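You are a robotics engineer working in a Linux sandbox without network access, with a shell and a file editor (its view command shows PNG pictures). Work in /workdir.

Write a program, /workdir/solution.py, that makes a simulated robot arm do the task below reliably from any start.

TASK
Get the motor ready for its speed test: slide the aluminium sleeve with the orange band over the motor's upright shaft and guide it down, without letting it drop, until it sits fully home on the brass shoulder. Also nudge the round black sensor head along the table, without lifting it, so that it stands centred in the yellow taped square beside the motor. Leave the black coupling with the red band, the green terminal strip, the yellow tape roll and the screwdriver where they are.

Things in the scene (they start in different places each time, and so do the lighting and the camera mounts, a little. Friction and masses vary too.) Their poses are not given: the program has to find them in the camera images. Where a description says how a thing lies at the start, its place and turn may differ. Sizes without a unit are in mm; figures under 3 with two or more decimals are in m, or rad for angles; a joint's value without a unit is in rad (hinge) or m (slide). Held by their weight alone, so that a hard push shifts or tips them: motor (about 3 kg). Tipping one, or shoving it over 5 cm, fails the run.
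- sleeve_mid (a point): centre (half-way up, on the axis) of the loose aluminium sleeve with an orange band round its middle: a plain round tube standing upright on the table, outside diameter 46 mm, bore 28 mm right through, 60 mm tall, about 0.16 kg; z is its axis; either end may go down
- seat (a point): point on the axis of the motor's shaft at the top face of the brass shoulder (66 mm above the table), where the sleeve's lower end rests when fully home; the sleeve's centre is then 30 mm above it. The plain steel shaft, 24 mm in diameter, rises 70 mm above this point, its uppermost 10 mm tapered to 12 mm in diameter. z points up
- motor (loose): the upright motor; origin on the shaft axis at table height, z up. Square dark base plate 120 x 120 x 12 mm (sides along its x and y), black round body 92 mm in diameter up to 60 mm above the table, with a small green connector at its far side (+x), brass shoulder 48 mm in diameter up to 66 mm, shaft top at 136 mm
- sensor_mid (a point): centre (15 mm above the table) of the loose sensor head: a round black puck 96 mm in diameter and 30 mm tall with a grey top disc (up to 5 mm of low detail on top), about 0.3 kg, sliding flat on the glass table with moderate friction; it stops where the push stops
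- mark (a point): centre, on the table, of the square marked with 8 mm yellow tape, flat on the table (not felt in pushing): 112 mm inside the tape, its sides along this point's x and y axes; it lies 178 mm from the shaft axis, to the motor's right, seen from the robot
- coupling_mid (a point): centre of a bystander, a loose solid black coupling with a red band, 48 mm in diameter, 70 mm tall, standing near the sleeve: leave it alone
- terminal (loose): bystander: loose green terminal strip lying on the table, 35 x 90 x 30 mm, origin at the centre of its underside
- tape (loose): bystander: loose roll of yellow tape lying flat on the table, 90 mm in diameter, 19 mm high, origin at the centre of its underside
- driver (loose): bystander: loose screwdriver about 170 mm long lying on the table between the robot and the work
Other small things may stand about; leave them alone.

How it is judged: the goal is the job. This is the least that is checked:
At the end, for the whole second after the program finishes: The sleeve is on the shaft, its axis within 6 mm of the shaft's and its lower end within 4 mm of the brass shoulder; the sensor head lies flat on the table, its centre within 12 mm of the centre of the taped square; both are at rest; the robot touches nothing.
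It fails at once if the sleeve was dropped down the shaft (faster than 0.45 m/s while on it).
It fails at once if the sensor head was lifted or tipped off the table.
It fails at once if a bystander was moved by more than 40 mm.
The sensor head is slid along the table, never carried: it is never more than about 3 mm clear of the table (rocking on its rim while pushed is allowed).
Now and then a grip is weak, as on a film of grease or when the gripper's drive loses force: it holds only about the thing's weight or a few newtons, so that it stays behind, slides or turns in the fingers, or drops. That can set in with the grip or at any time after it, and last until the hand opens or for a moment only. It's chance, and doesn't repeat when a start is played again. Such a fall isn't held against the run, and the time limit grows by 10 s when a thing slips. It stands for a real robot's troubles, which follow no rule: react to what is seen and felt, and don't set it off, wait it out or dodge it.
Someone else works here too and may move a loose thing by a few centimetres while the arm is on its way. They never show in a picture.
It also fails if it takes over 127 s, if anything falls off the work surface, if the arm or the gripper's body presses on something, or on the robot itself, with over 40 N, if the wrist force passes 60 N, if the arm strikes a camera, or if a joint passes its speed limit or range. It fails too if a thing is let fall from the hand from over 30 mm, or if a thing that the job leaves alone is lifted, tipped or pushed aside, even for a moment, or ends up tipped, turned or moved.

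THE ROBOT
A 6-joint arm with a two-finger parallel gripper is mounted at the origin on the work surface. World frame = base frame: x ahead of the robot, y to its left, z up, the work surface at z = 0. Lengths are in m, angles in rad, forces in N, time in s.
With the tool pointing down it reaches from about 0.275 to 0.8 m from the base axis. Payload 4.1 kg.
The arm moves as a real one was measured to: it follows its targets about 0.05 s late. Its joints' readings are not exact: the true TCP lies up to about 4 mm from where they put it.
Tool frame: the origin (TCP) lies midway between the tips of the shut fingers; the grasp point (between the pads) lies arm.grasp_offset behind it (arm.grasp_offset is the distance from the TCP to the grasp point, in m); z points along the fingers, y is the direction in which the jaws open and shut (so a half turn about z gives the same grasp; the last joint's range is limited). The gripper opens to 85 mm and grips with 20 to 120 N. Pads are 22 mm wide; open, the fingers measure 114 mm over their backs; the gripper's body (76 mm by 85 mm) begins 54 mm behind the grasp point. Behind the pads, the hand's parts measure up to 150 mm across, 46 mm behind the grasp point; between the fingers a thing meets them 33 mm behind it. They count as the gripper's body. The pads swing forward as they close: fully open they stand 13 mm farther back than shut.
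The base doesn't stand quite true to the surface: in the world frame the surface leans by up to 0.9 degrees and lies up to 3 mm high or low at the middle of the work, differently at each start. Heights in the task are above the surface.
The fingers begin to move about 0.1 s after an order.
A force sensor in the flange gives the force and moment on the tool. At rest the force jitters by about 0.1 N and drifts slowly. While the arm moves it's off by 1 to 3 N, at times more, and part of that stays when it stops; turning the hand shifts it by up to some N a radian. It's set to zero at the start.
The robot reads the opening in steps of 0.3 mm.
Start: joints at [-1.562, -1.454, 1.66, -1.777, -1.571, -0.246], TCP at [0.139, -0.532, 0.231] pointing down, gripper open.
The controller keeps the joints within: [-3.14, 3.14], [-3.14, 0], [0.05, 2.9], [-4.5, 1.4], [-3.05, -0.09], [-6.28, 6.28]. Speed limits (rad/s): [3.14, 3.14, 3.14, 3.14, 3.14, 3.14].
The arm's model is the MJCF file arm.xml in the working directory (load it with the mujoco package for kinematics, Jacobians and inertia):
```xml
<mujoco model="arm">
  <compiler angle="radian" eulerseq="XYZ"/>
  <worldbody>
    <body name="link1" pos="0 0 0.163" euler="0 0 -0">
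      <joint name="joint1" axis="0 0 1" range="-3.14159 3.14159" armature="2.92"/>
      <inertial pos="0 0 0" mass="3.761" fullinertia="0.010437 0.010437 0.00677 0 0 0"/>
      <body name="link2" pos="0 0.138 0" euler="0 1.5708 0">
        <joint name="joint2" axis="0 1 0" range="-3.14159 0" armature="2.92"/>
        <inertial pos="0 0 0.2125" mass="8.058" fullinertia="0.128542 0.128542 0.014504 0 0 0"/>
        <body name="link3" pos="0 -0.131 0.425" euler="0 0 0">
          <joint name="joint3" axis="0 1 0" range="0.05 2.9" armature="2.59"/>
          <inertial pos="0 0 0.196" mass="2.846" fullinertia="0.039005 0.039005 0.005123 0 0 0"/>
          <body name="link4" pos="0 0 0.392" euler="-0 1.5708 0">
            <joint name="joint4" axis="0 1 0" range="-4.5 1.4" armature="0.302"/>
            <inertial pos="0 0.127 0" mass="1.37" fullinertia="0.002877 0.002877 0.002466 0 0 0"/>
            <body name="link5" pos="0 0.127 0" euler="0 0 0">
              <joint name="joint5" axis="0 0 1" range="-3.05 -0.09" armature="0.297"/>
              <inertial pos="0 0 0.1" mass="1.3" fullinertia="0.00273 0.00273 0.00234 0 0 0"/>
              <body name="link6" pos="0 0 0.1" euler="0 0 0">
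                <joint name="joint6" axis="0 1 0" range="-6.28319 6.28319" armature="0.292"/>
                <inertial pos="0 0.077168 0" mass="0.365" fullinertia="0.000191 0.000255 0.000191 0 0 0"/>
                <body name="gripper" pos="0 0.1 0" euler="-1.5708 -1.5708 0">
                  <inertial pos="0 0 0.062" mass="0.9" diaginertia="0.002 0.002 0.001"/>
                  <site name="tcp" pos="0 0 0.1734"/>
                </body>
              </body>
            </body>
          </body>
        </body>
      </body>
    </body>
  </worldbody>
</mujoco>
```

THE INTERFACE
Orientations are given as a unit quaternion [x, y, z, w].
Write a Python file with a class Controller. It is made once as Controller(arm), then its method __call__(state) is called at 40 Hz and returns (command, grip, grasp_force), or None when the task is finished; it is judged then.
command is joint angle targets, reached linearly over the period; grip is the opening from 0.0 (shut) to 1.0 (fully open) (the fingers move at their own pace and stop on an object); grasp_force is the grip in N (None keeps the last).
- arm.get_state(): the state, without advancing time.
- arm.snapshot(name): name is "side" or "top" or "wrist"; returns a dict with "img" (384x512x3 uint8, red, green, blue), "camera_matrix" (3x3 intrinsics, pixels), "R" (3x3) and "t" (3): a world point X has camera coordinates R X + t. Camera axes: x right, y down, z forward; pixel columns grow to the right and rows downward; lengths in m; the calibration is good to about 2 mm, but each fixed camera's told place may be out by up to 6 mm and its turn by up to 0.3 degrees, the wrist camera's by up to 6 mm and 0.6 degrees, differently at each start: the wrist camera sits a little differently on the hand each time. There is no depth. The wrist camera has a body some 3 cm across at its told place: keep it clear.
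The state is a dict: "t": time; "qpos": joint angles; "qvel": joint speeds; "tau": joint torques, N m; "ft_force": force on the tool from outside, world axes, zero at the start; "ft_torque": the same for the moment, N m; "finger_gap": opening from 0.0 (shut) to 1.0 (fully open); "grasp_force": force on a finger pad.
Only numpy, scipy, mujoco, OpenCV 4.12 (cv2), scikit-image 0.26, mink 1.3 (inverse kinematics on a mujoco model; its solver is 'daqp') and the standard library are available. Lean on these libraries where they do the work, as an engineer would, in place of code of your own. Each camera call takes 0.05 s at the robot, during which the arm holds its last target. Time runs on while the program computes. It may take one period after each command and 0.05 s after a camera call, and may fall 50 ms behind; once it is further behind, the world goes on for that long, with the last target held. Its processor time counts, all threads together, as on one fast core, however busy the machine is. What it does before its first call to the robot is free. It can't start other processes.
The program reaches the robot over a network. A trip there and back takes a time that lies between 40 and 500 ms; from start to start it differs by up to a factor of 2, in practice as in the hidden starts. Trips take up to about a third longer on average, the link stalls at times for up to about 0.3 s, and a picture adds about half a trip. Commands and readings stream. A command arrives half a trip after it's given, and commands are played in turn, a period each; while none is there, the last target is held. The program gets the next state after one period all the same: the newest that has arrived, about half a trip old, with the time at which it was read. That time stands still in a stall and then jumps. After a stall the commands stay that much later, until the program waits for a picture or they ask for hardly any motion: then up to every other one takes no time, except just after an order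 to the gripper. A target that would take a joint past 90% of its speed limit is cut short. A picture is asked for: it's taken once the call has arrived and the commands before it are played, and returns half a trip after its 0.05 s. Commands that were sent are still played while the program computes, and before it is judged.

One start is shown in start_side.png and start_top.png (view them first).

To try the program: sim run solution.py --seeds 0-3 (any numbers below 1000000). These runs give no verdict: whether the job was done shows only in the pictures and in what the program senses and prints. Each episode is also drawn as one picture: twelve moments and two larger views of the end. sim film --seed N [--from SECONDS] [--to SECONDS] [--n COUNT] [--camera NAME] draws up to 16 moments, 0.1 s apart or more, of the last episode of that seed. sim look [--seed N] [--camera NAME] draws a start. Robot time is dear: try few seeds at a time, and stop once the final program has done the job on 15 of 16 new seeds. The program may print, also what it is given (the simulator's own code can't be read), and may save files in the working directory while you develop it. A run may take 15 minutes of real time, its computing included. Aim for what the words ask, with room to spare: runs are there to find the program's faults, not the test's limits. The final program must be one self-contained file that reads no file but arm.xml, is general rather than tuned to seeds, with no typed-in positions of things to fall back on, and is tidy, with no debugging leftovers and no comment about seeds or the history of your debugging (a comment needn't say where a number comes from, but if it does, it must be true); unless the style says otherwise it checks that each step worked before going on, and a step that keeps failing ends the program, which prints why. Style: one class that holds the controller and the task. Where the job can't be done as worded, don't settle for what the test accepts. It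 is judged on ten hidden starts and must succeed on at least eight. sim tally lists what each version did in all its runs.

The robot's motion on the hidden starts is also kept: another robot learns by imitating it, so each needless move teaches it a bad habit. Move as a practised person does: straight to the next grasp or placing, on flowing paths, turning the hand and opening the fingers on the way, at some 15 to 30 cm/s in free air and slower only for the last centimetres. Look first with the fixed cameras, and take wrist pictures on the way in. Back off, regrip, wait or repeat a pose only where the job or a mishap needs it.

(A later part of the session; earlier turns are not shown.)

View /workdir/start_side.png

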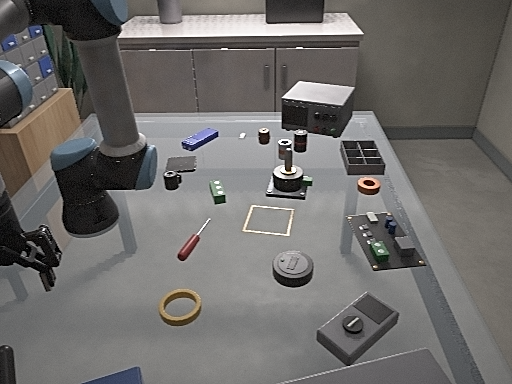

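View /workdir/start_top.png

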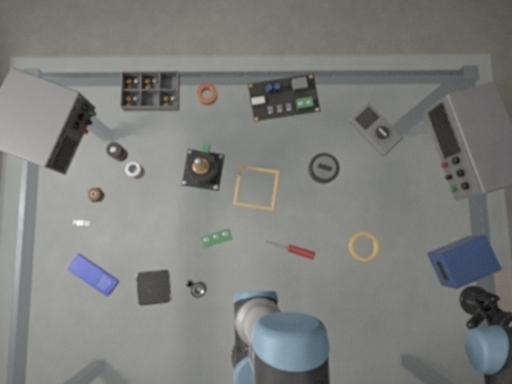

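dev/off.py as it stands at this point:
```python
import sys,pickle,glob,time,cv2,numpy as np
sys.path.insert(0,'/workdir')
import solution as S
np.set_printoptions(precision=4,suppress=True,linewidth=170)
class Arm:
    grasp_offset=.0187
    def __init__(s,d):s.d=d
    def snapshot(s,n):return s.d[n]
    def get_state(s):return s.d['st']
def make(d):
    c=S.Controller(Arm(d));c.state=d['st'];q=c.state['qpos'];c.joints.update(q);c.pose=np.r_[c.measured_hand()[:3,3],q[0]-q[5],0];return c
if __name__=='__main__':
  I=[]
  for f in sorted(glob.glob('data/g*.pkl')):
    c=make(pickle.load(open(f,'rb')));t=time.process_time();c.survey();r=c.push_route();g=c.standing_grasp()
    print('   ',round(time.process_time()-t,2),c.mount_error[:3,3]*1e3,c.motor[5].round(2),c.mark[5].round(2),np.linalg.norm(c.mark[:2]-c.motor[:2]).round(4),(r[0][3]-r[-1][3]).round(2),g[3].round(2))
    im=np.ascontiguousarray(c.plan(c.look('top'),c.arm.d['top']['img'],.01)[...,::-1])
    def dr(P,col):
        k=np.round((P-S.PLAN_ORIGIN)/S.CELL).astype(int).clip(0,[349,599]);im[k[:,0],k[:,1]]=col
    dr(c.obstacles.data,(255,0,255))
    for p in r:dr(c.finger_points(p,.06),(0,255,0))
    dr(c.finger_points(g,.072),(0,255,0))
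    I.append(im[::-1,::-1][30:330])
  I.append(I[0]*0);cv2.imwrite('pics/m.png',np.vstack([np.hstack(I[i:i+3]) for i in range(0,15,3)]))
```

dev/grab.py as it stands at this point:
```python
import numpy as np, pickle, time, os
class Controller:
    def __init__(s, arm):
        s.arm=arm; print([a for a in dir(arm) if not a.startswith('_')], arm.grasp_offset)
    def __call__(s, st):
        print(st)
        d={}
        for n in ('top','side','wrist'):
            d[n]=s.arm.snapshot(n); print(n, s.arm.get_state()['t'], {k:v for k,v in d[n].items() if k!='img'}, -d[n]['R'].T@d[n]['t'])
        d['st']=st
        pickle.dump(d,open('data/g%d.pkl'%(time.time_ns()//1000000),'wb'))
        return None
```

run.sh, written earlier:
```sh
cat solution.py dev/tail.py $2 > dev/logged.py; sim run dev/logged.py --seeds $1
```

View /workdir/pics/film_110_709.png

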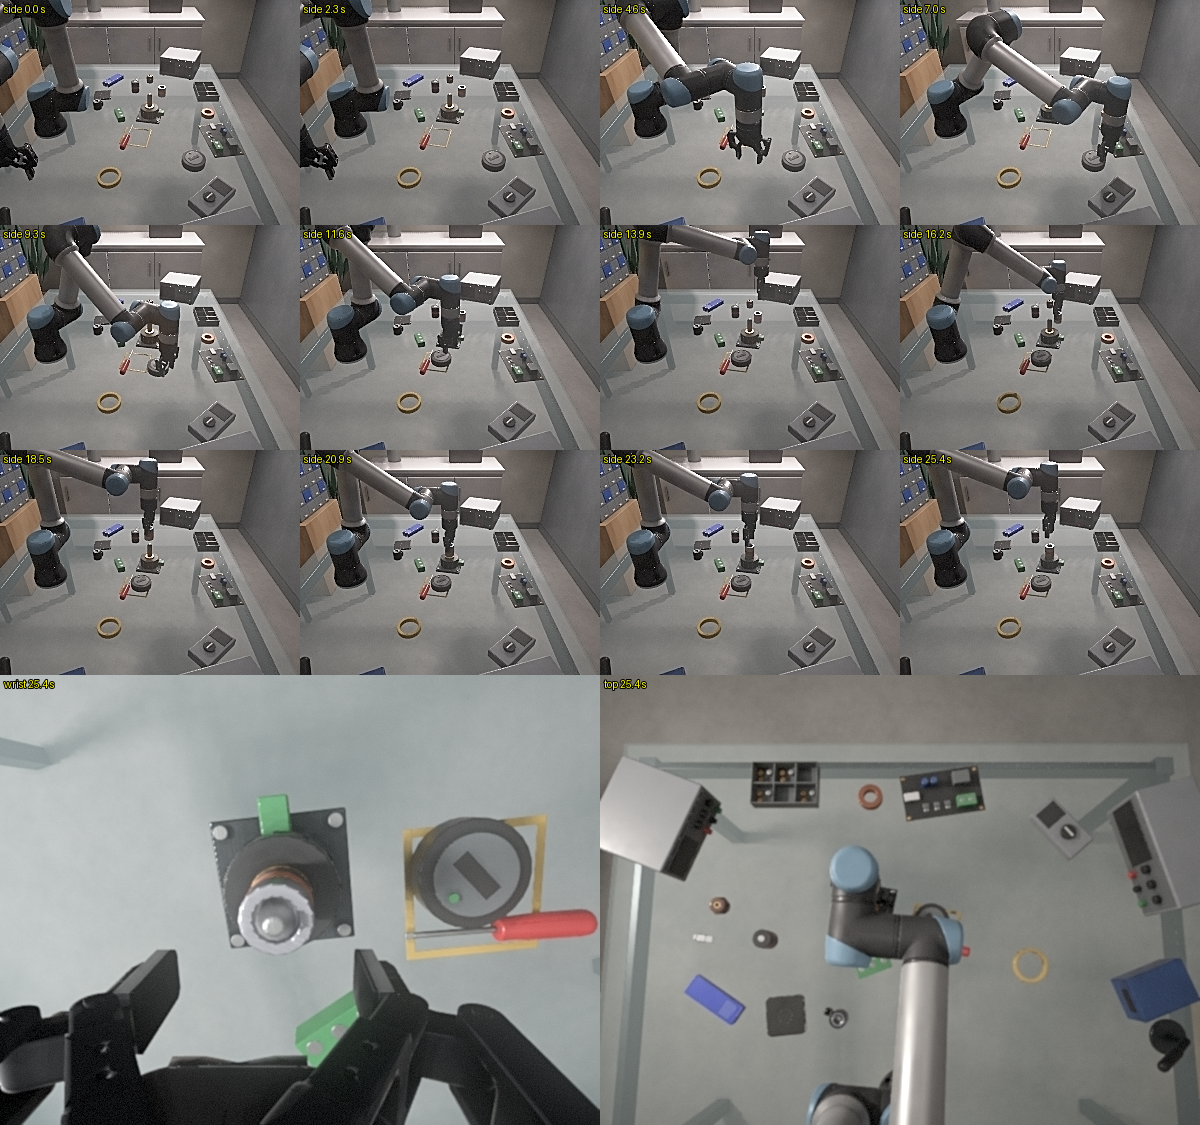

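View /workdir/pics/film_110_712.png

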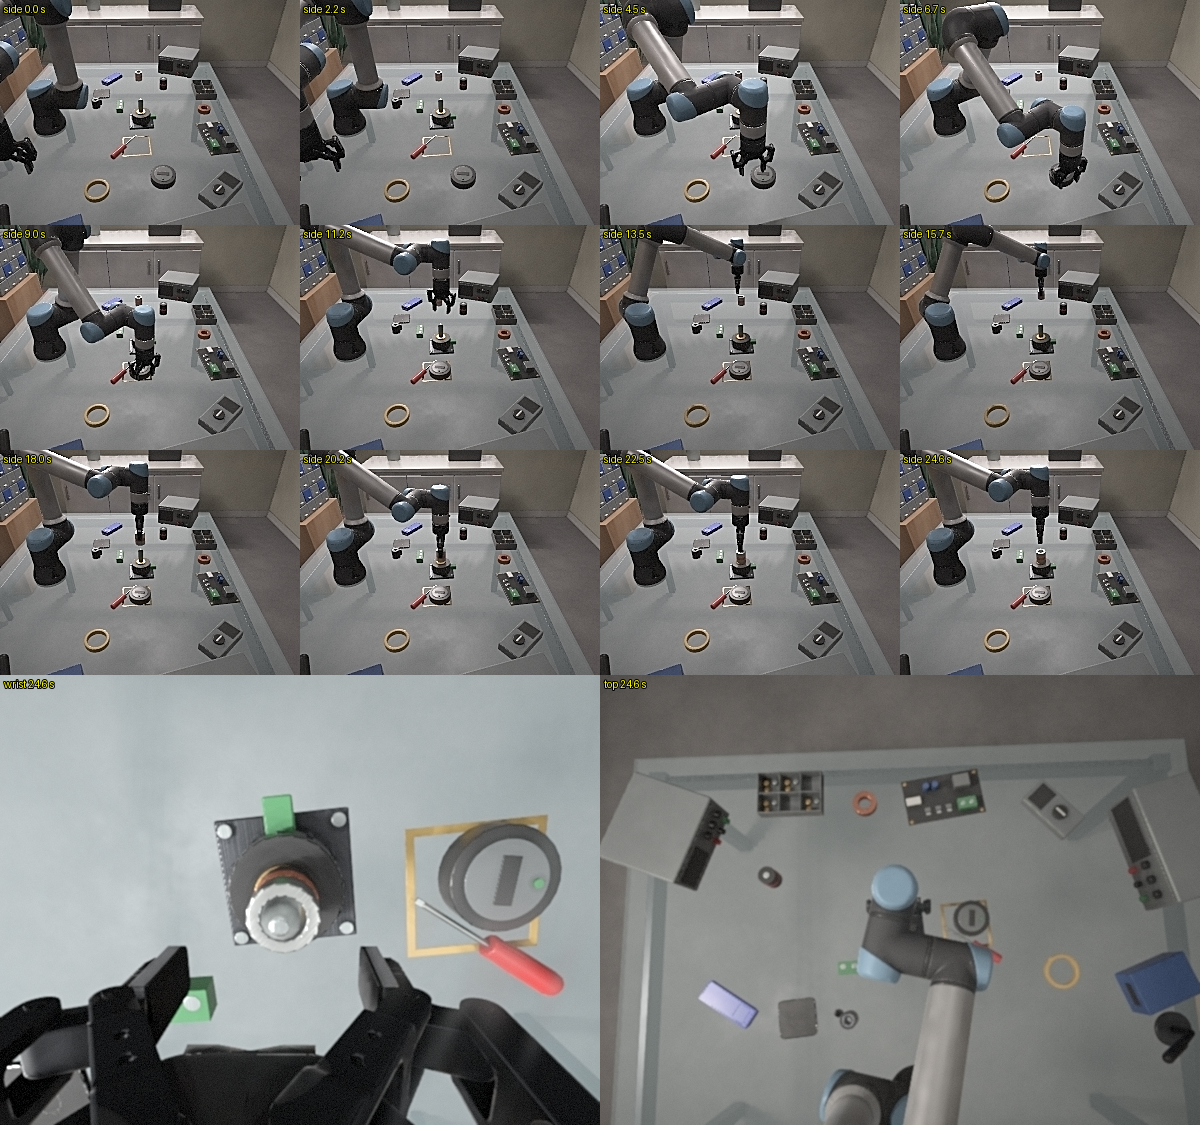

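```bash
cd /workdir && sh dev/run.sh 709,712 | grep -E "seed|data/|giving" ; cat > dev/t8.py <<'E'
from off import *
rows=[]
for f in sys.argv[1:]:
    log,shots,fits=pickle.load(open(f,'rb'))
    d={n:r for n,r,_,_ in shots[:3]};d['st']=shots[0][3]
    c=make(d);c.survey()
    rel=(c.obstacles.data-c.mark[:2])
    row=[]
    mk=[x for x in fits if x[1]=='mark_outline' and x[0]>2]
    for k in sorted({x[0] for x in mk})[-2:]:
        x=[x for x in mk if x[0]==k][-1];v=x[7];m=x[3]
        g=np.moveaxis(np.indices((750,750)),0,-1)*-.0003+.1125
        P=np.dstack([g+m[:2],np.full((750,750),m[2]+.006)])
        im=cv2.remap(shots[k][1]['img'],c.project(v,P).astype(np.float32),None,cv2.INTER_CUBIC)
        for p in (.1125-rel)/.0003:
            if 0<p[0]<750 and 0<p[1]<750:cv2.circle(im,(int(p[1]),int(p[0])),1,(0,0,255),-1)
        for r in(.048,.038):cv2.circle(im,(375,375),int(r/.0003),(0,255,0),1)
        row.append(im)
    rows.append(np.hstack(row))
cv2.imwrite('pics/m2.png',np.vstack(rows)[...,::-1])
E
python dev/t8.py $(ls -t data/r*.pkl | head -2)
```

View /workdir/pics/m2.png

```text
seed 709: ran (25.44 s, 0.71 s of it while the program computed)
     23.9 s  giving up: the sleeve is seated, but the sensor head is left 25.6 mm off centre: going further would push a thing that lies in the square
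    data/r222888632.pkl
seed 712: ran (24.65 s, 0.68 s of it while the program computed)
     23.1 s  giving up: the sleeve is seated, but the sensor head is left 19.7 mm off centre: going further would push a thing that lies in the square
    data/r222884684.pkl
seed 709 drawn, picture: /workdir/pics/film_112_709.png
seed 712 drawn, picture: /workdir/pics/film_112_712.png
  0.4 s  motor 476.9, 95.9 mm, square 414.3, -69.7 mm, sensor head 654.2, -236.7 mm, sleeve 548.0, 310.0 mm
  0.3 s  motor 449.1, 26.1 mm, square 434.0, -150.3 mm, sensor head 544.6, -338.1 mm, sleeve 418.0, 494.0 mm
```

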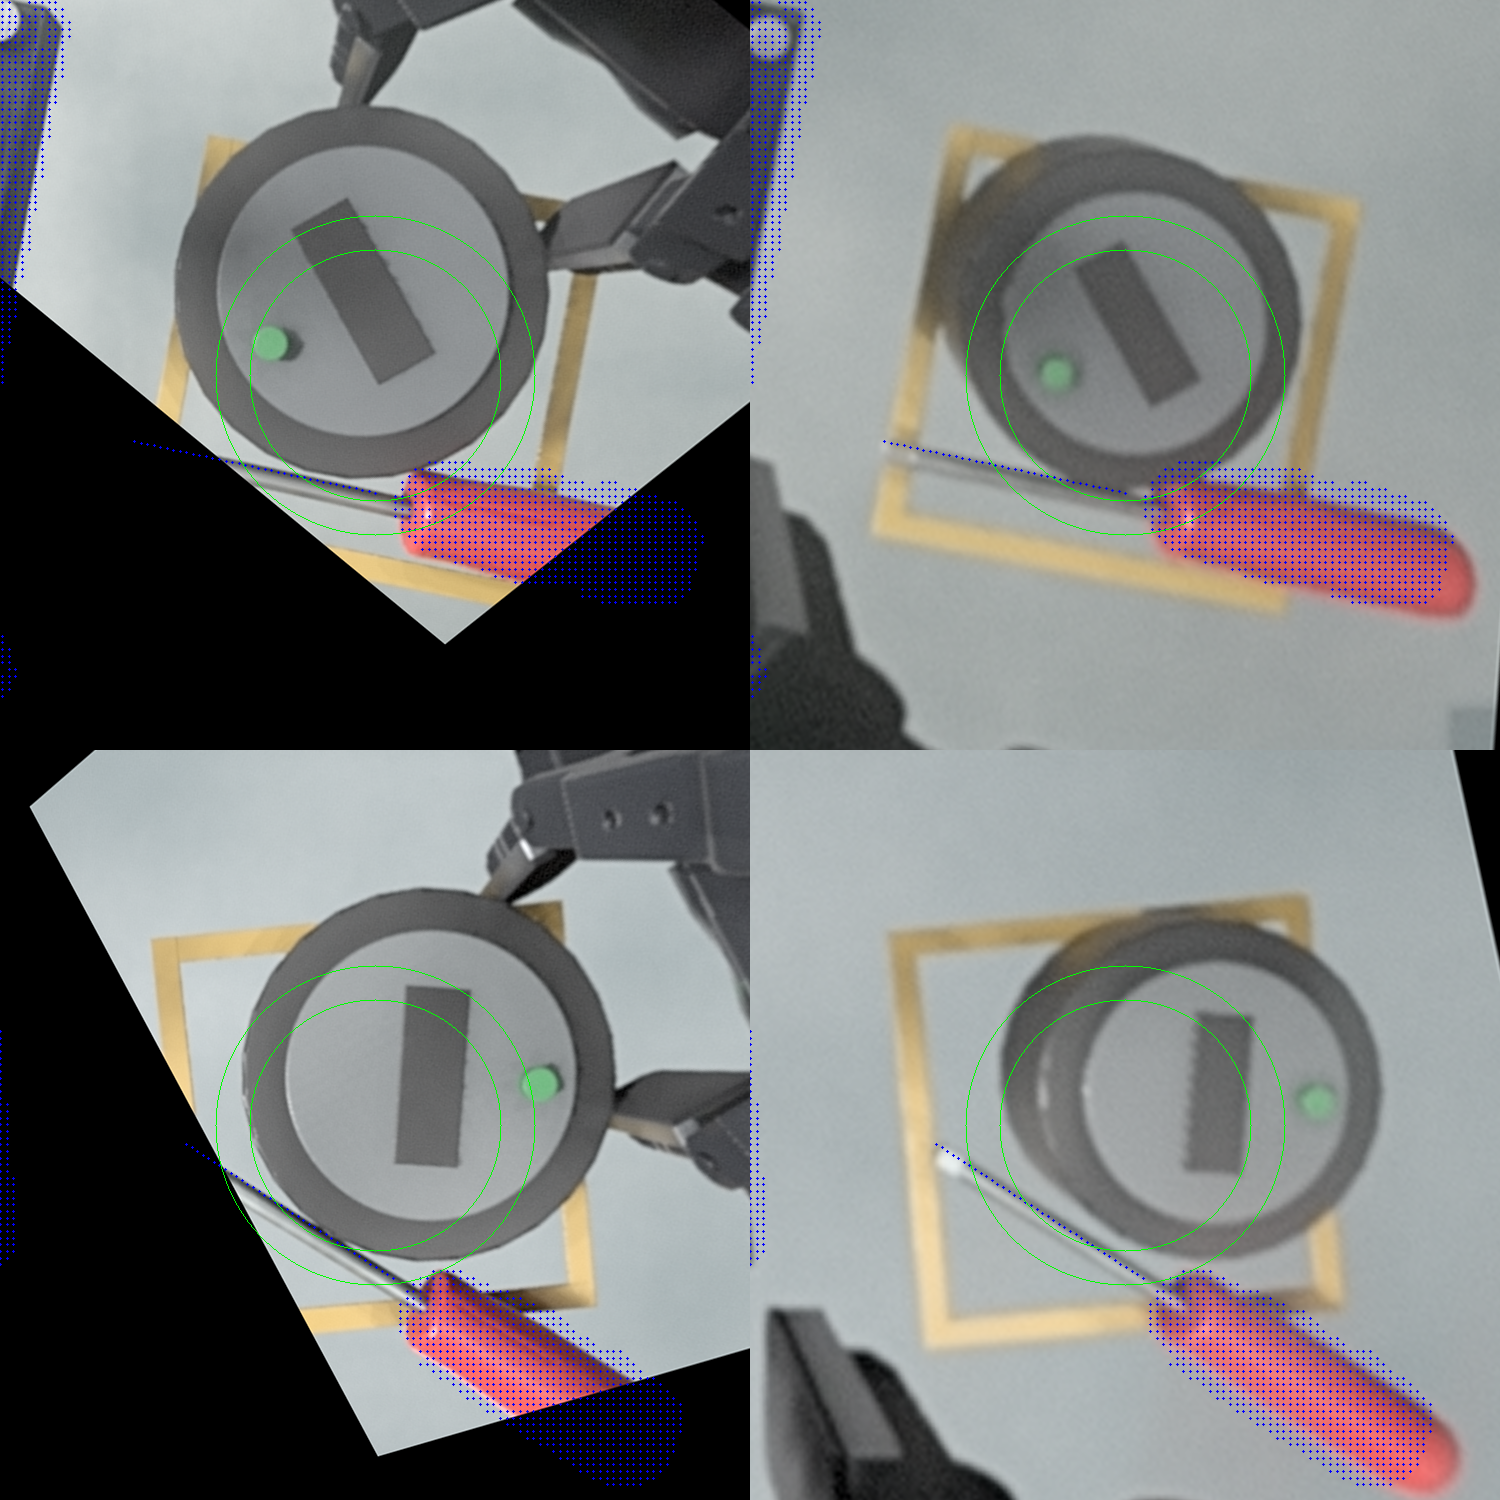

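```bash
cd /workdir && sim run solution.py --seeds 800-807 > dev/b800.txt; sim run solution.py --seeds 808-815 >> dev/b800.txt; grep -vE "drawn|motor |sleeve at|foot at|as last seen" dev/b800.txt | cut -c1-190; sim tally | tail -2
python - <<'E'
import cv2,glob,os,numpy as np
for name,seeds in(('m',range(700,716)),('m2',range(800,816))):
    I=[]
    for s in seeds:
        f=max(glob.glob(f'pics/film_*_{s}.png'),key=os.path.getmtime)
        im=cv2.resize(cv2.imread(f)[675:,:600],(440,330),interpolation=cv2.INTER_AREA);cv2.putText(im,str(s),(380,25),0,.7,(0,0,255),2);I.append(im)
    cv2.imwrite(f'pics/{name}.png',np.vstack([np.hstack(I[i:i+4]) for i in range(0,16,4)]))
E
```

View /workdir/pics/m.png

View /workdir/pics/m2.png

```text
seed 800: ran (21.67 s, 0.67 s of it while the program computed)
  peaks (forces smoothed over 0.04 s; joint_speed as a share of its limit): {'wrist_N': 13.24, 'joint_speed': 0.33}; upsets: ['sleeve was moved 15 mm at 10.5 s']
  printed:
      8.3 s  sensor head -0.9, 1.4 mm from the square's centre
     13.2 s  fingers closed at 44.3 mm with 20 N
     18.6 s  shoulder felt -0.3 mm from the expected height
     20.1 s  sensor head -1.2, 1.6 mm from the square's centre
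     20.1 s  done: the sleeve is seen seated and the sensor head centred
seed 801: ran (23.97 s, 0.68 s of it while the program computed)
  peaks (forces smoothed over 0.04 s; joint_speed as a share of its limit): {'wrist_N': 12.92, 'joint_speed': 0.45}
  printed:
      8.9 s  sensor head -0.9, 1.9 mm from the square's centre
     14.5 s  fingers closed at 45.7 mm with 21 N
     20.5 s  shoulder felt -0.2 mm from the expected height
     22.3 s  sensor head -1.5, 2.1 mm from the square's centre
     22.3 s  done: the sleeve is seen seated and the sensor head centred
seed 802: ran (23.51 s, 0.68 s of it while the program computed)
  peaks (forces smoothed over 0.04 s; joint_speed as a share of its limit): {'wrist_N': 14.04, 'joint_speed': 0.51}
  printed:
      9.9 s  sensor head 0.0, -2.1 mm from the square's centre
     15.1 s  fingers closed at 46.0 mm with 21 N
     20.3 s  shoulder felt -0.2 mm from the expected height
     22.0 s  sensor head 0.3, -2.3 mm from the square's centre
     22.0 s  done: the sleeve is seen seated and the sensor head centred
seed 803: ran (25.92 s, 0.65 s of it while the program computed)
  peaks (forces smoothed over 0.04 s; joint_speed as a share of its limit): {'wrist_N': 11.68, 'joint_speed': 0.52}; upsets: ['sleeve was moved 28 mm at 13.7 s']
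  printed:
     10.2 s  sensor head -0.4, 0.3 mm from the square's centre
     16.7 s  fingers closed at 45.4 mm with 20 N
     22.4 s  shoulder felt 0.1 mm from the expected height
     24.3 s  sensor head -1.1, 0.5 mm from the square's centre
     24.3 s  done: the sleeve is seen seated and the sensor head centred
seed 804: ran (22.73 s, 0.67 s of it while the program computed)
  peaks (forces smoothed over 0.04 s; joint_speed as a share of its limit): {'wrist_N': 10.61, 'joint_speed': 0.37}; upsets: ['sleeve was moved 20 mm at 11.0 s']
  printed:
      8.6 s  sensor head -0.4, -0.4 mm from the square's centre
     14.0 s  fingers closed at 45.2 mm with 21 N
     19.6 s  shoulder felt -0.6 mm from the expected height
     21.2 s  sensor head -0.4, -0.5 mm from the square's centre
     21.2 s  done: the sleeve is seen seated and the sensor head centred
seed 805: ran (24.37 s, 0.66 s of it while the program computed)
  peaks (forces smoothed over 0.04 s; joint_speed as a share of its limit): {'wrist_N': 14.93, 'joint_speed': 0.51}
  printed:
     10.0 s  sensor head -1.9, 1.3 mm from the square's centre
     15.5 s  fingers closed at 46.0 mm with 21 N
     21.0 s  shoulder felt -0.2 mm from the expected height
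     22.8 s  sensor head -1.3, 1.0 mm from the square's centre
     22.8 s  done: the sleeve is seen seated and the sensor head centred
seed 806: ran (2.89 s)
  peaks (forces smoothed over 0.04 s; joint_speed as a share of its limit): {'wrist_N': 0.02, 'joint_speed': 0.0}
  printed:
      1.4 s  giving up: the finger pads are not in the wrist picture
seed 807: ran (21.58 s, 0.61 s of it while the program computed)
  peaks (forces smoothed over 0.04 s; joint_speed as a share of its limit): {'wrist_N': 13.82, 'joint_speed': 0.36}; upsets: ['sleeve was moved 32 mm at 9.9 s']
  printed:
      7.4 s  sensor head 0.0, 0.1 mm from the square's centre
     12.6 s  fingers closed at 45.7 mm with 20 N
     18.2 s  shoulder felt -0.4 mm from the expected height
     20.0 s  sensor head -0.1, 0.3 mm from the square's centre
     20.0 s  done: the sleeve is seen seated and the sensor head centred
8 run
seed 808: ran (25.02 s, 0.66 s of it while the program computed)
  peaks (forces smoothed over 0.04 s; joint_speed as a share of its limit): {'wrist_N': 3.94, 'joint_speed': 0.52}; upsets: ['sleeve was moved 28 mm at 12.5 s']
  printed:
     10.0 s  sensor head -1.7, 0.3 mm from the square's centre
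     16.1 s  fingers closed at 46.0 mm with 21 N
     21.7 s  shoulder felt 1.1 mm from the expected height
     23.4 s  sensor head -1.6, -0.1 mm from the square's centre
     23.4 s  done: the sleeve is seen seated and the sensor head centred
seed 809: ran (25.8 s, 0.65 s of it while the program computed)
  peaks (forces smoothed over 0.04 s; joint_speed as a share of its limit): {'wrist_N': 9.21, 'joint_speed': 0.38}
  printed:
      9.2 s  sensor head -1.0, 1.1 mm from the square's centre
     14.9 s  fingers closed at 45.4 mm with 20 N
     22.3 s  shoulder felt -1.8 mm from the expected height
     24.2 s  sensor head -1.5, 1.0 mm from the square's centre
     24.2 s  done: the sleeve is seen seated and the sensor head centred
seed 810: ran (26.55 s, 0.68 s of it while the program computed)
  peaks (forces smoothed over 0.04 s; joint_speed as a share of its limit): {'wrist_N': 12.51, 'joint_speed': 0.51}
  printed:
     11.0 s  sensor head -0.1, 0.0 mm from the square's centre
     16.8 s  fingers closed at 45.7 mm with 20 N
     23.1 s  shoulder felt -0.9 mm from the expected height
     24.9 s  sensor head 0.0, -0.2 mm from the square's centre
     24.9 s  done: the sleeve is seen seated and the sensor head centred
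seed 811: ran (22.79 s, 0.64 s of it while the program computed)
  peaks (forces smoothed over 0.04 s; joint_speed as a share of its limit): {'wrist_N': 19.94, 'joint_speed': 0.39}
  printed:
      7.9 s  sensor head -1.3, -0.3 mm from the square's centre
     13.2 s  fingers closed at 45.7 mm with 20 N
     19.4 s  shoulder felt -0.9 mm from the expected height
     21.2 s  sensor head -1.4, -0.2 mm from the square's centre
     21.2 s  done: the sleeve is seen seated and the sensor head centred
seed 812: ran (24.78 s, 0.68 s of it while the program computed)
  peaks (forces smoothed over 0.04 s; joint_speed as a share of its limit): {'wrist_N': 15.36, 'joint_speed': 0.45}
  printed:
     10.4 s  sensor head -1.4, 0.5 mm from the square's centre
     15.2 s  fingers closed at 44.3 mm with 17 N
     21.3 s  shoulder felt -0.1 mm from the expected height
     23.2 s  sensor head -0.8, 0.6 mm from the square's centre
     23.2 s  done: the sleeve is seen seated and the sensor head centred
seed 813: ran (22.98 s, 0.64 s of it while the program computed)
  peaks (forces smoothed over 0.04 s; joint_speed as a share of its limit): {'wrist_N': 11.84, 'joint_speed': 0.53}; upsets: ['sleeve was moved 20 mm at 9.6 s']
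  printed:
     10.0 s  sensor head -2.4, 0.7 mm from the square's centre
     14.9 s  fingers closed at 45.4 mm with 20 N
     19.9 s  shoulder felt 0.0 mm from the expected height
     21.5 s  sensor head -2.1, 0.5 mm from the square's centre
     21.5 s  done: the sleeve is seen seated and the sensor head centred
seed 814: ran (23.79 s, 0.62 s of it while the program computed)
  peaks (forces smoothed over 0.04 s; joint_speed as a share of its limit): {'wrist_N': 9.7, 'joint_speed': 0.42}
  printed:
      9.4 s  sensor head -0.3, 0.5 mm from the square's centre
     14.7 s  fingers closed at 44.3 mm with 21 N
     20.5 s  shoulder felt 1.4 mm from the expected height
     22.2 s  sensor head 0.2, -0.1 mm from the square's centre
     22.2 s  done: the sleeve is seen seated and the sensor head centred
seed 815: ran (23.9 s, 0.62 s of it while the program computed)
  peaks (forces smoothed over 0.04 s; joint_speed as a share of its limit): {'wrist_N': 13.76, 'joint_speed': 0.52}
  printed:
     10.6 s  sensor head -1.4, 0.1 mm from the square's centre
     15.6 s  fingers closed at 44.3 mm with 21 N
     20.6 s  shoulder felt 1.5 mm from the expected height
     22.3 s  sensor head -1.9, 0.3 mm from the square's centre
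     22.3 s  done: the sleeve is seen seated and the sensor head centred
8 run
version 14, solution.py as it stands: 33 runs, on seeds 500,700-715,800-815; peak wrist force 25 N, highest fall 0 mm, largest shift of a thing to be left alone 0 mm
version 15, dev/logged.py: 2 runs, on seeds 709,712; peak wrist force 20 N, highest fall 0 mm, largest shift of a thing to be left alone 0 mm
Traceback (most recent call last):
  File "<stdin>", line 5, in <module>
ValueError: max() iterable argument is empty
```

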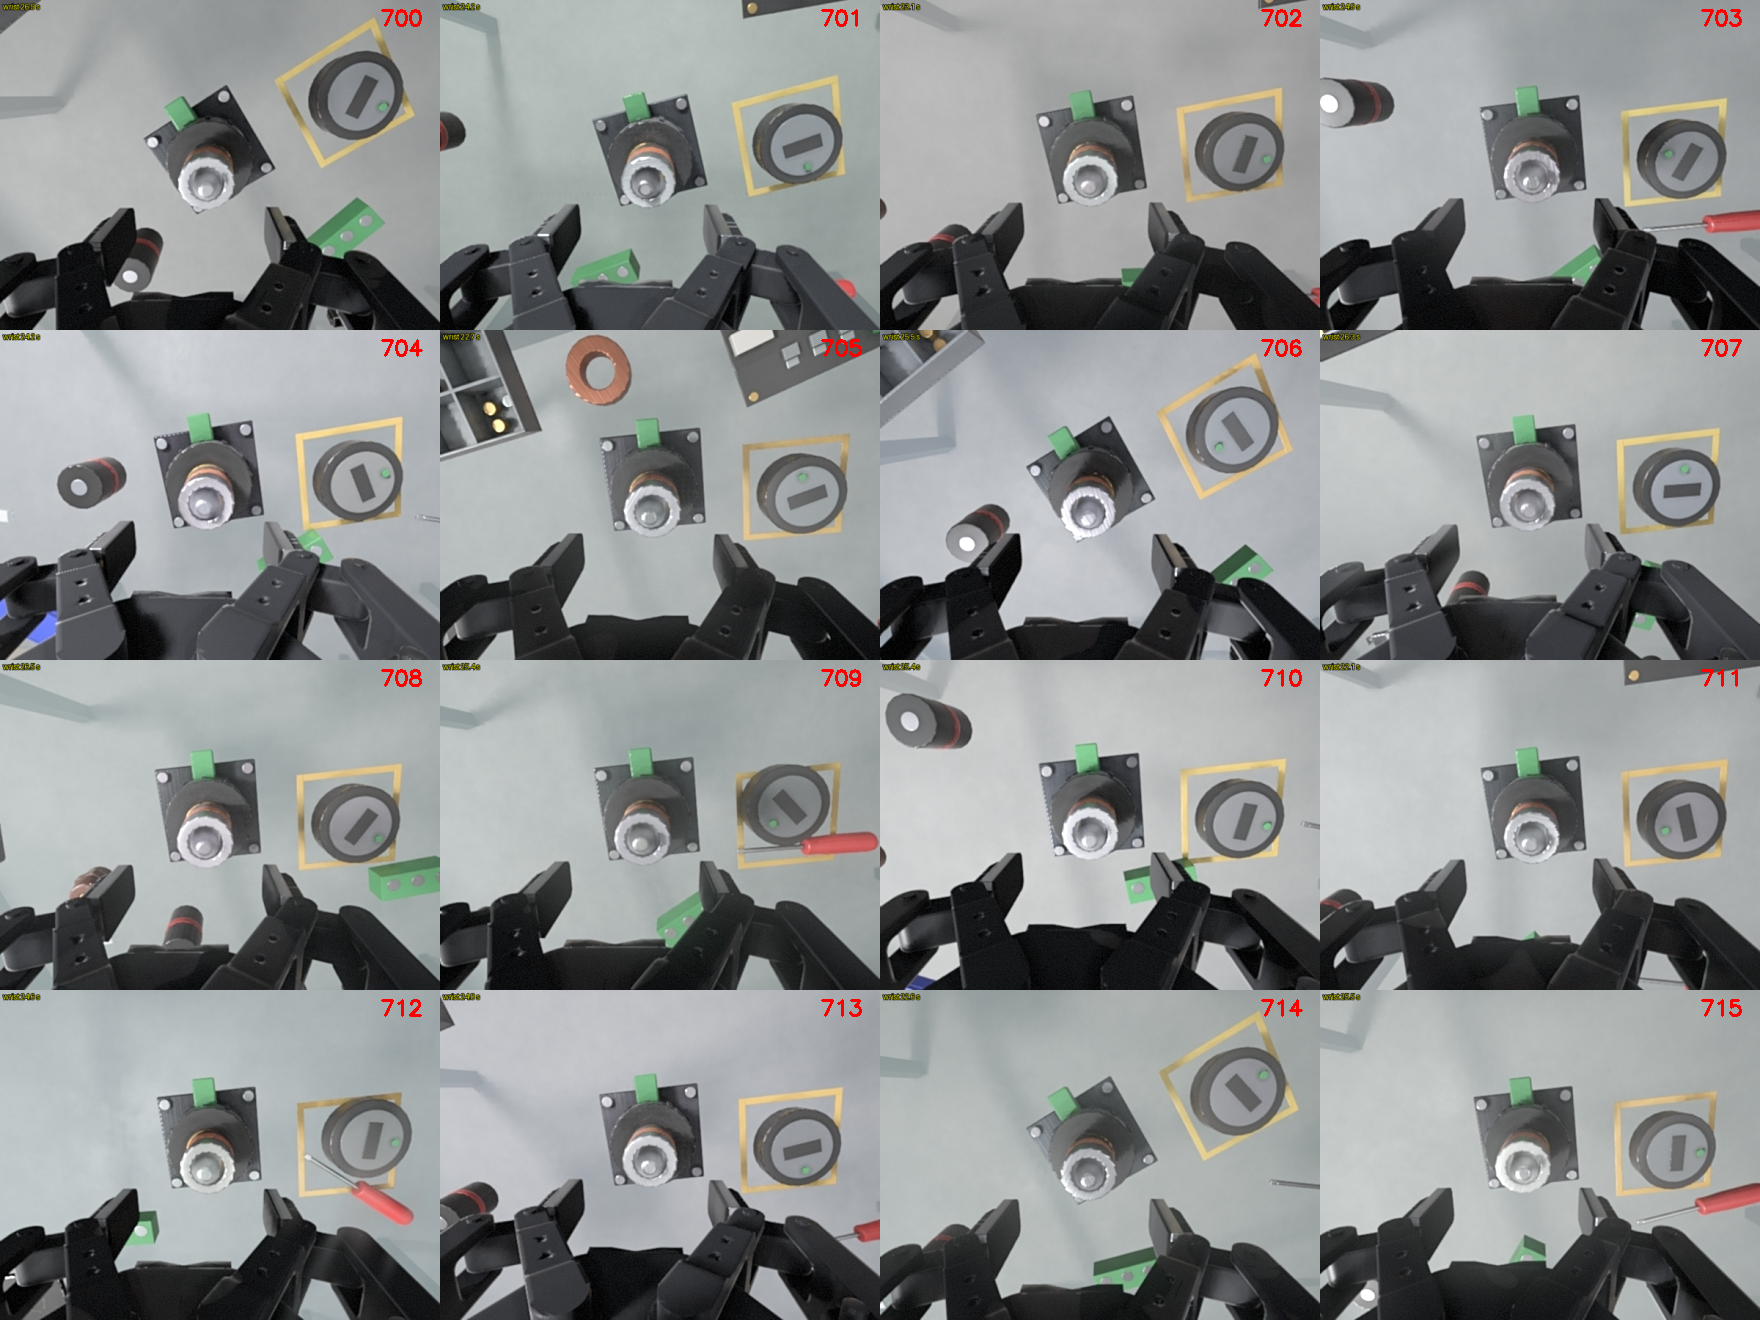

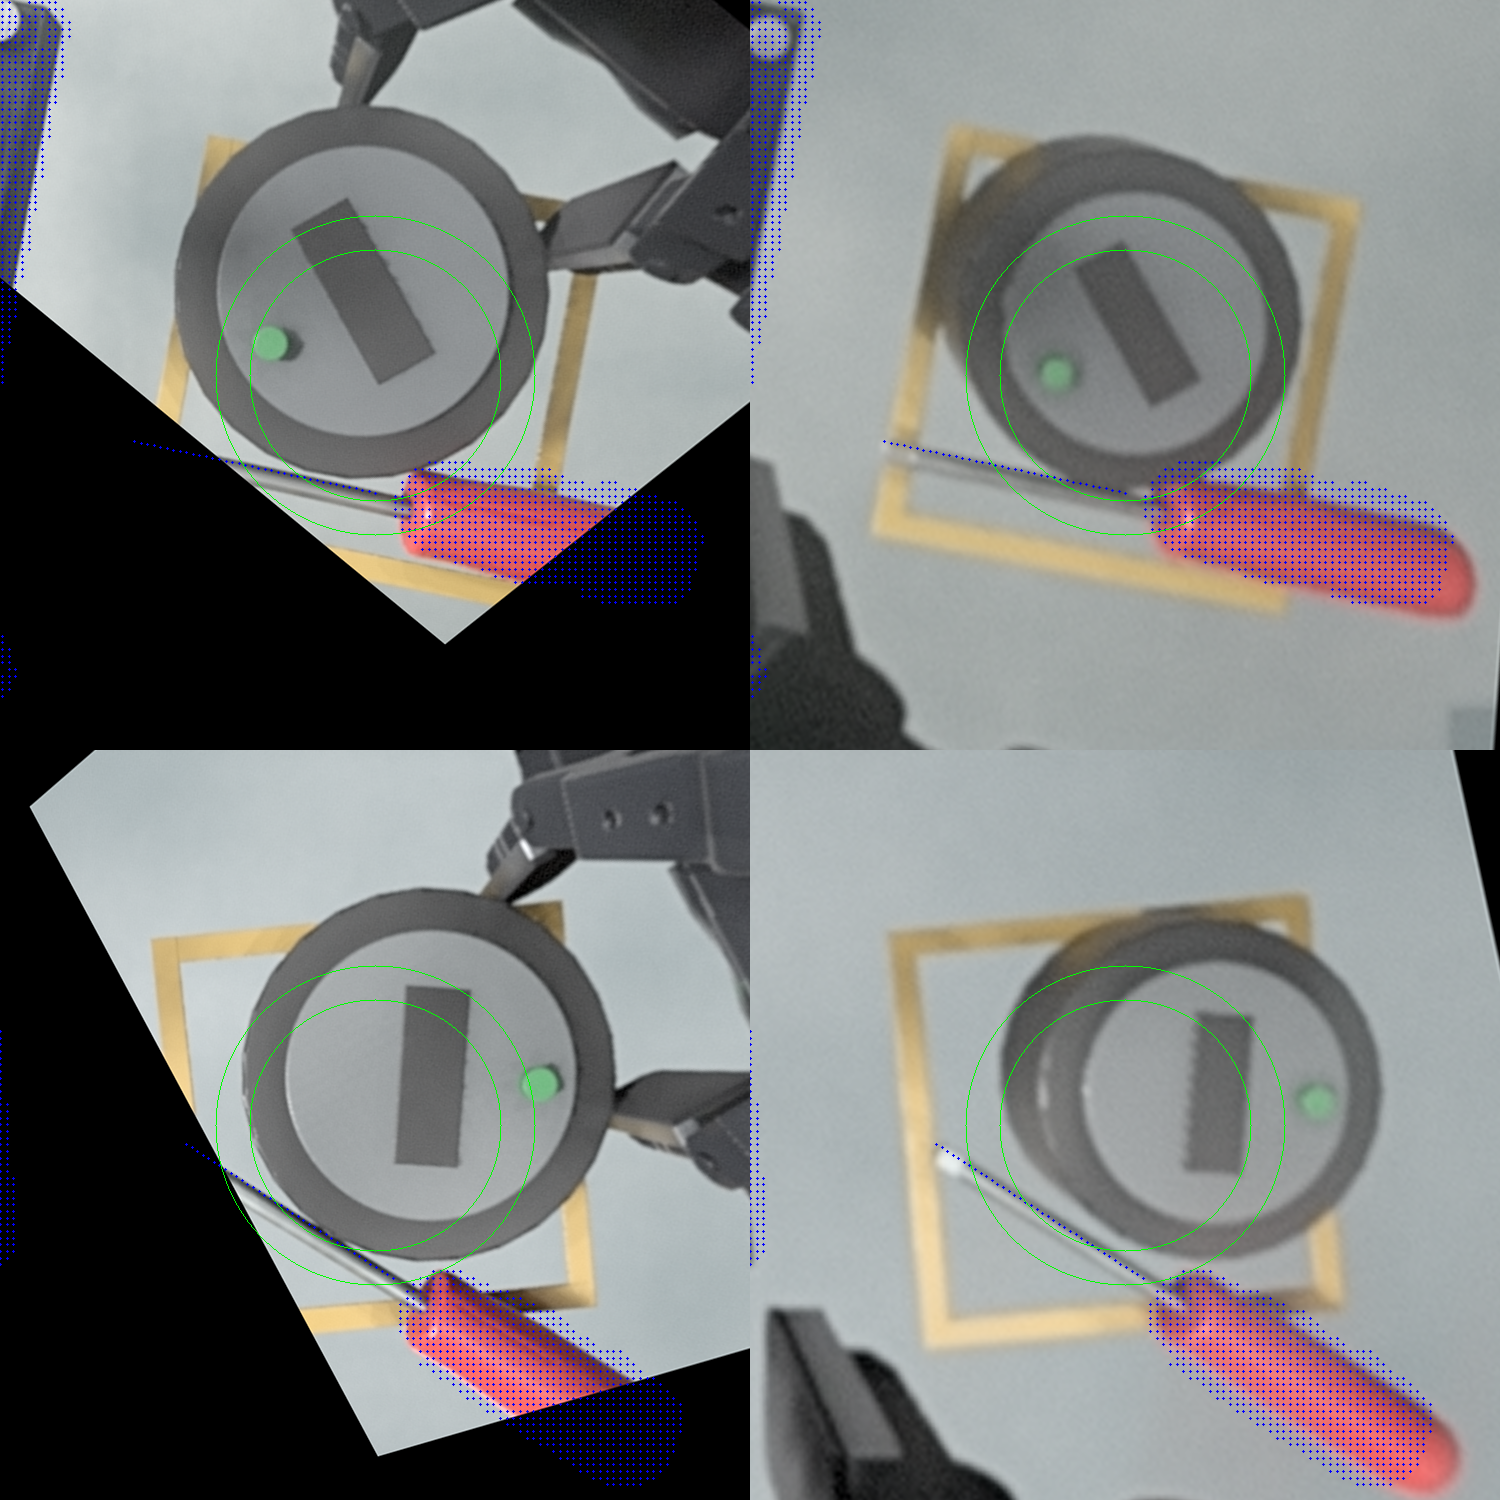

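```bash
cd /workdir && sim run dev/grab.py --seeds 806 >/dev/null; cat > dev/t9.py <<'E'
from off import *
F=sorted(glob.glob('data/old/g*.pkl'))+sorted(glob.glob('data/g*.pkl'));I=[]
for f in F:
    d=pickle.load(open(f,'rb'));c=make(d);of=c.fit;R=[]
    def fit(v,*a,**k):r=of(v,*a,**k);R.append((v,r));return r
    c.fit=fit
    try:c.calibrate_wrist_camera()
    except RuntimeError as e:print(e)
    v,(p,q)=R[-1];print(np.round(p*1e3,1),round(q,2))
    im=cv2.resize(d['wrist']['img'],None,fx=3,fy=3,interpolation=cv2.INTER_CUBIC)
    _,P,_,_,sh=c.trace(v,c.pads_outline,p,())
    for x in c.project(v,P)*3+1:cv2.circle(im,tuple(x.astype(int)),1,(255,0,0),-1)
    I.append(im)
cv2.imwrite('pics/m2.png',np.vstack([I[-1],I[0][550:1000]])[...,::-1])
E
python dev/t9.py
```

View /workdir/pics/m2.png

```text
[-3.5  1.2 -3.8  0.   0.  -5.7] 1.0
[-2.7 -4.7 -2.6  0.   0.  -4.3] 1.0
[ 0.8 -0.6  2.9  0.   0.  -6.1] 1.0
[ 0.  -0.5 -4.4  0.   0.  -3.1] 1.0
[-4.7  0.3 -0.9  0.   0.   6.5] 1.0
[4.  0.9 0.7 0.  0.  4.6] 1.0
[-0.6 -2.1 -3.2  0.   0.  -3.2] 0.95
[-0.6  1.3 -6.2  0.   0.  -2.1] 1.0
[-1.8 -2.6 -2.9  0.   0.   5.7] 1.0
[-0.4  1.8 -3.   0.   0.  -0. ] 1.0
[-3.8 -4.3  0.9  0.   0.  -3.3] 1.0
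[-5.1  1.1  0.4  0.   0.   5. ] 1.0
[ 1.6 -1.1 -5.5  0.   0.   0.6] 1.0
[-0.6  2.4 -4.   0.   0.   3.5] 0.96
[-2.3  2.4 -1.9  0.   0.   9.8] 0.95
[-5.9 -0.3 -1.2  0.   0.   5.8] 0.97
[-2.6 -1.9 -0.4  0.   0.  -2.1] 1.0
[ 2.2  2.4 -2.   0.   0.   4.9] 1.0
[ 3.8 -3.8  0.8  0.   0.   5.3] 0.99
[0.7 1.1 1.5 0.  0.  0.4] 0.92
[ 2.7  5.2 -0.4  0.   0.  -7.2] 1.0
[-2.9  1.3 -0.1  0.   0.   7. ] 1.0
[ 3.5 -2.2 -0.4  0.   0.   4.1] 0.97
[ 4.9 -4.7 -1.9  0.   0.  -3.7] 1.0
[ 0.5 -0.9  2.8  0.   0.   0.8] 1.0
[ 2.  -2.1 -1.   0.   0.   3.5] 1.0
[-0.7  3.4 -2.5  0.   0.   3. ] 1.0
[ 4.3 -1.3 -4.8  0.   0.  -5.8] 0.95
[ 0.8 -2.6 -5.   0.   0.   4.4] 0.96
[-2.2  0.7 -1.3  0.   0.   3.5] 1.0
[-3.7 -0.3 -2.1  0.   0.   3. ] 1.0
[ 4.2  0.2 -4.6  0.   0.   4.4] 1.0
[-1.5 -0.2 -2.1  0.   0.   4.9] 1.0
[-2.9 -1.   1.8  0.   0.  -0.1] 1.0
the finger pads are not in the wrist picture
[-5.1 -1.3 -0.3  0.   0.  -7.5] 0.46
```

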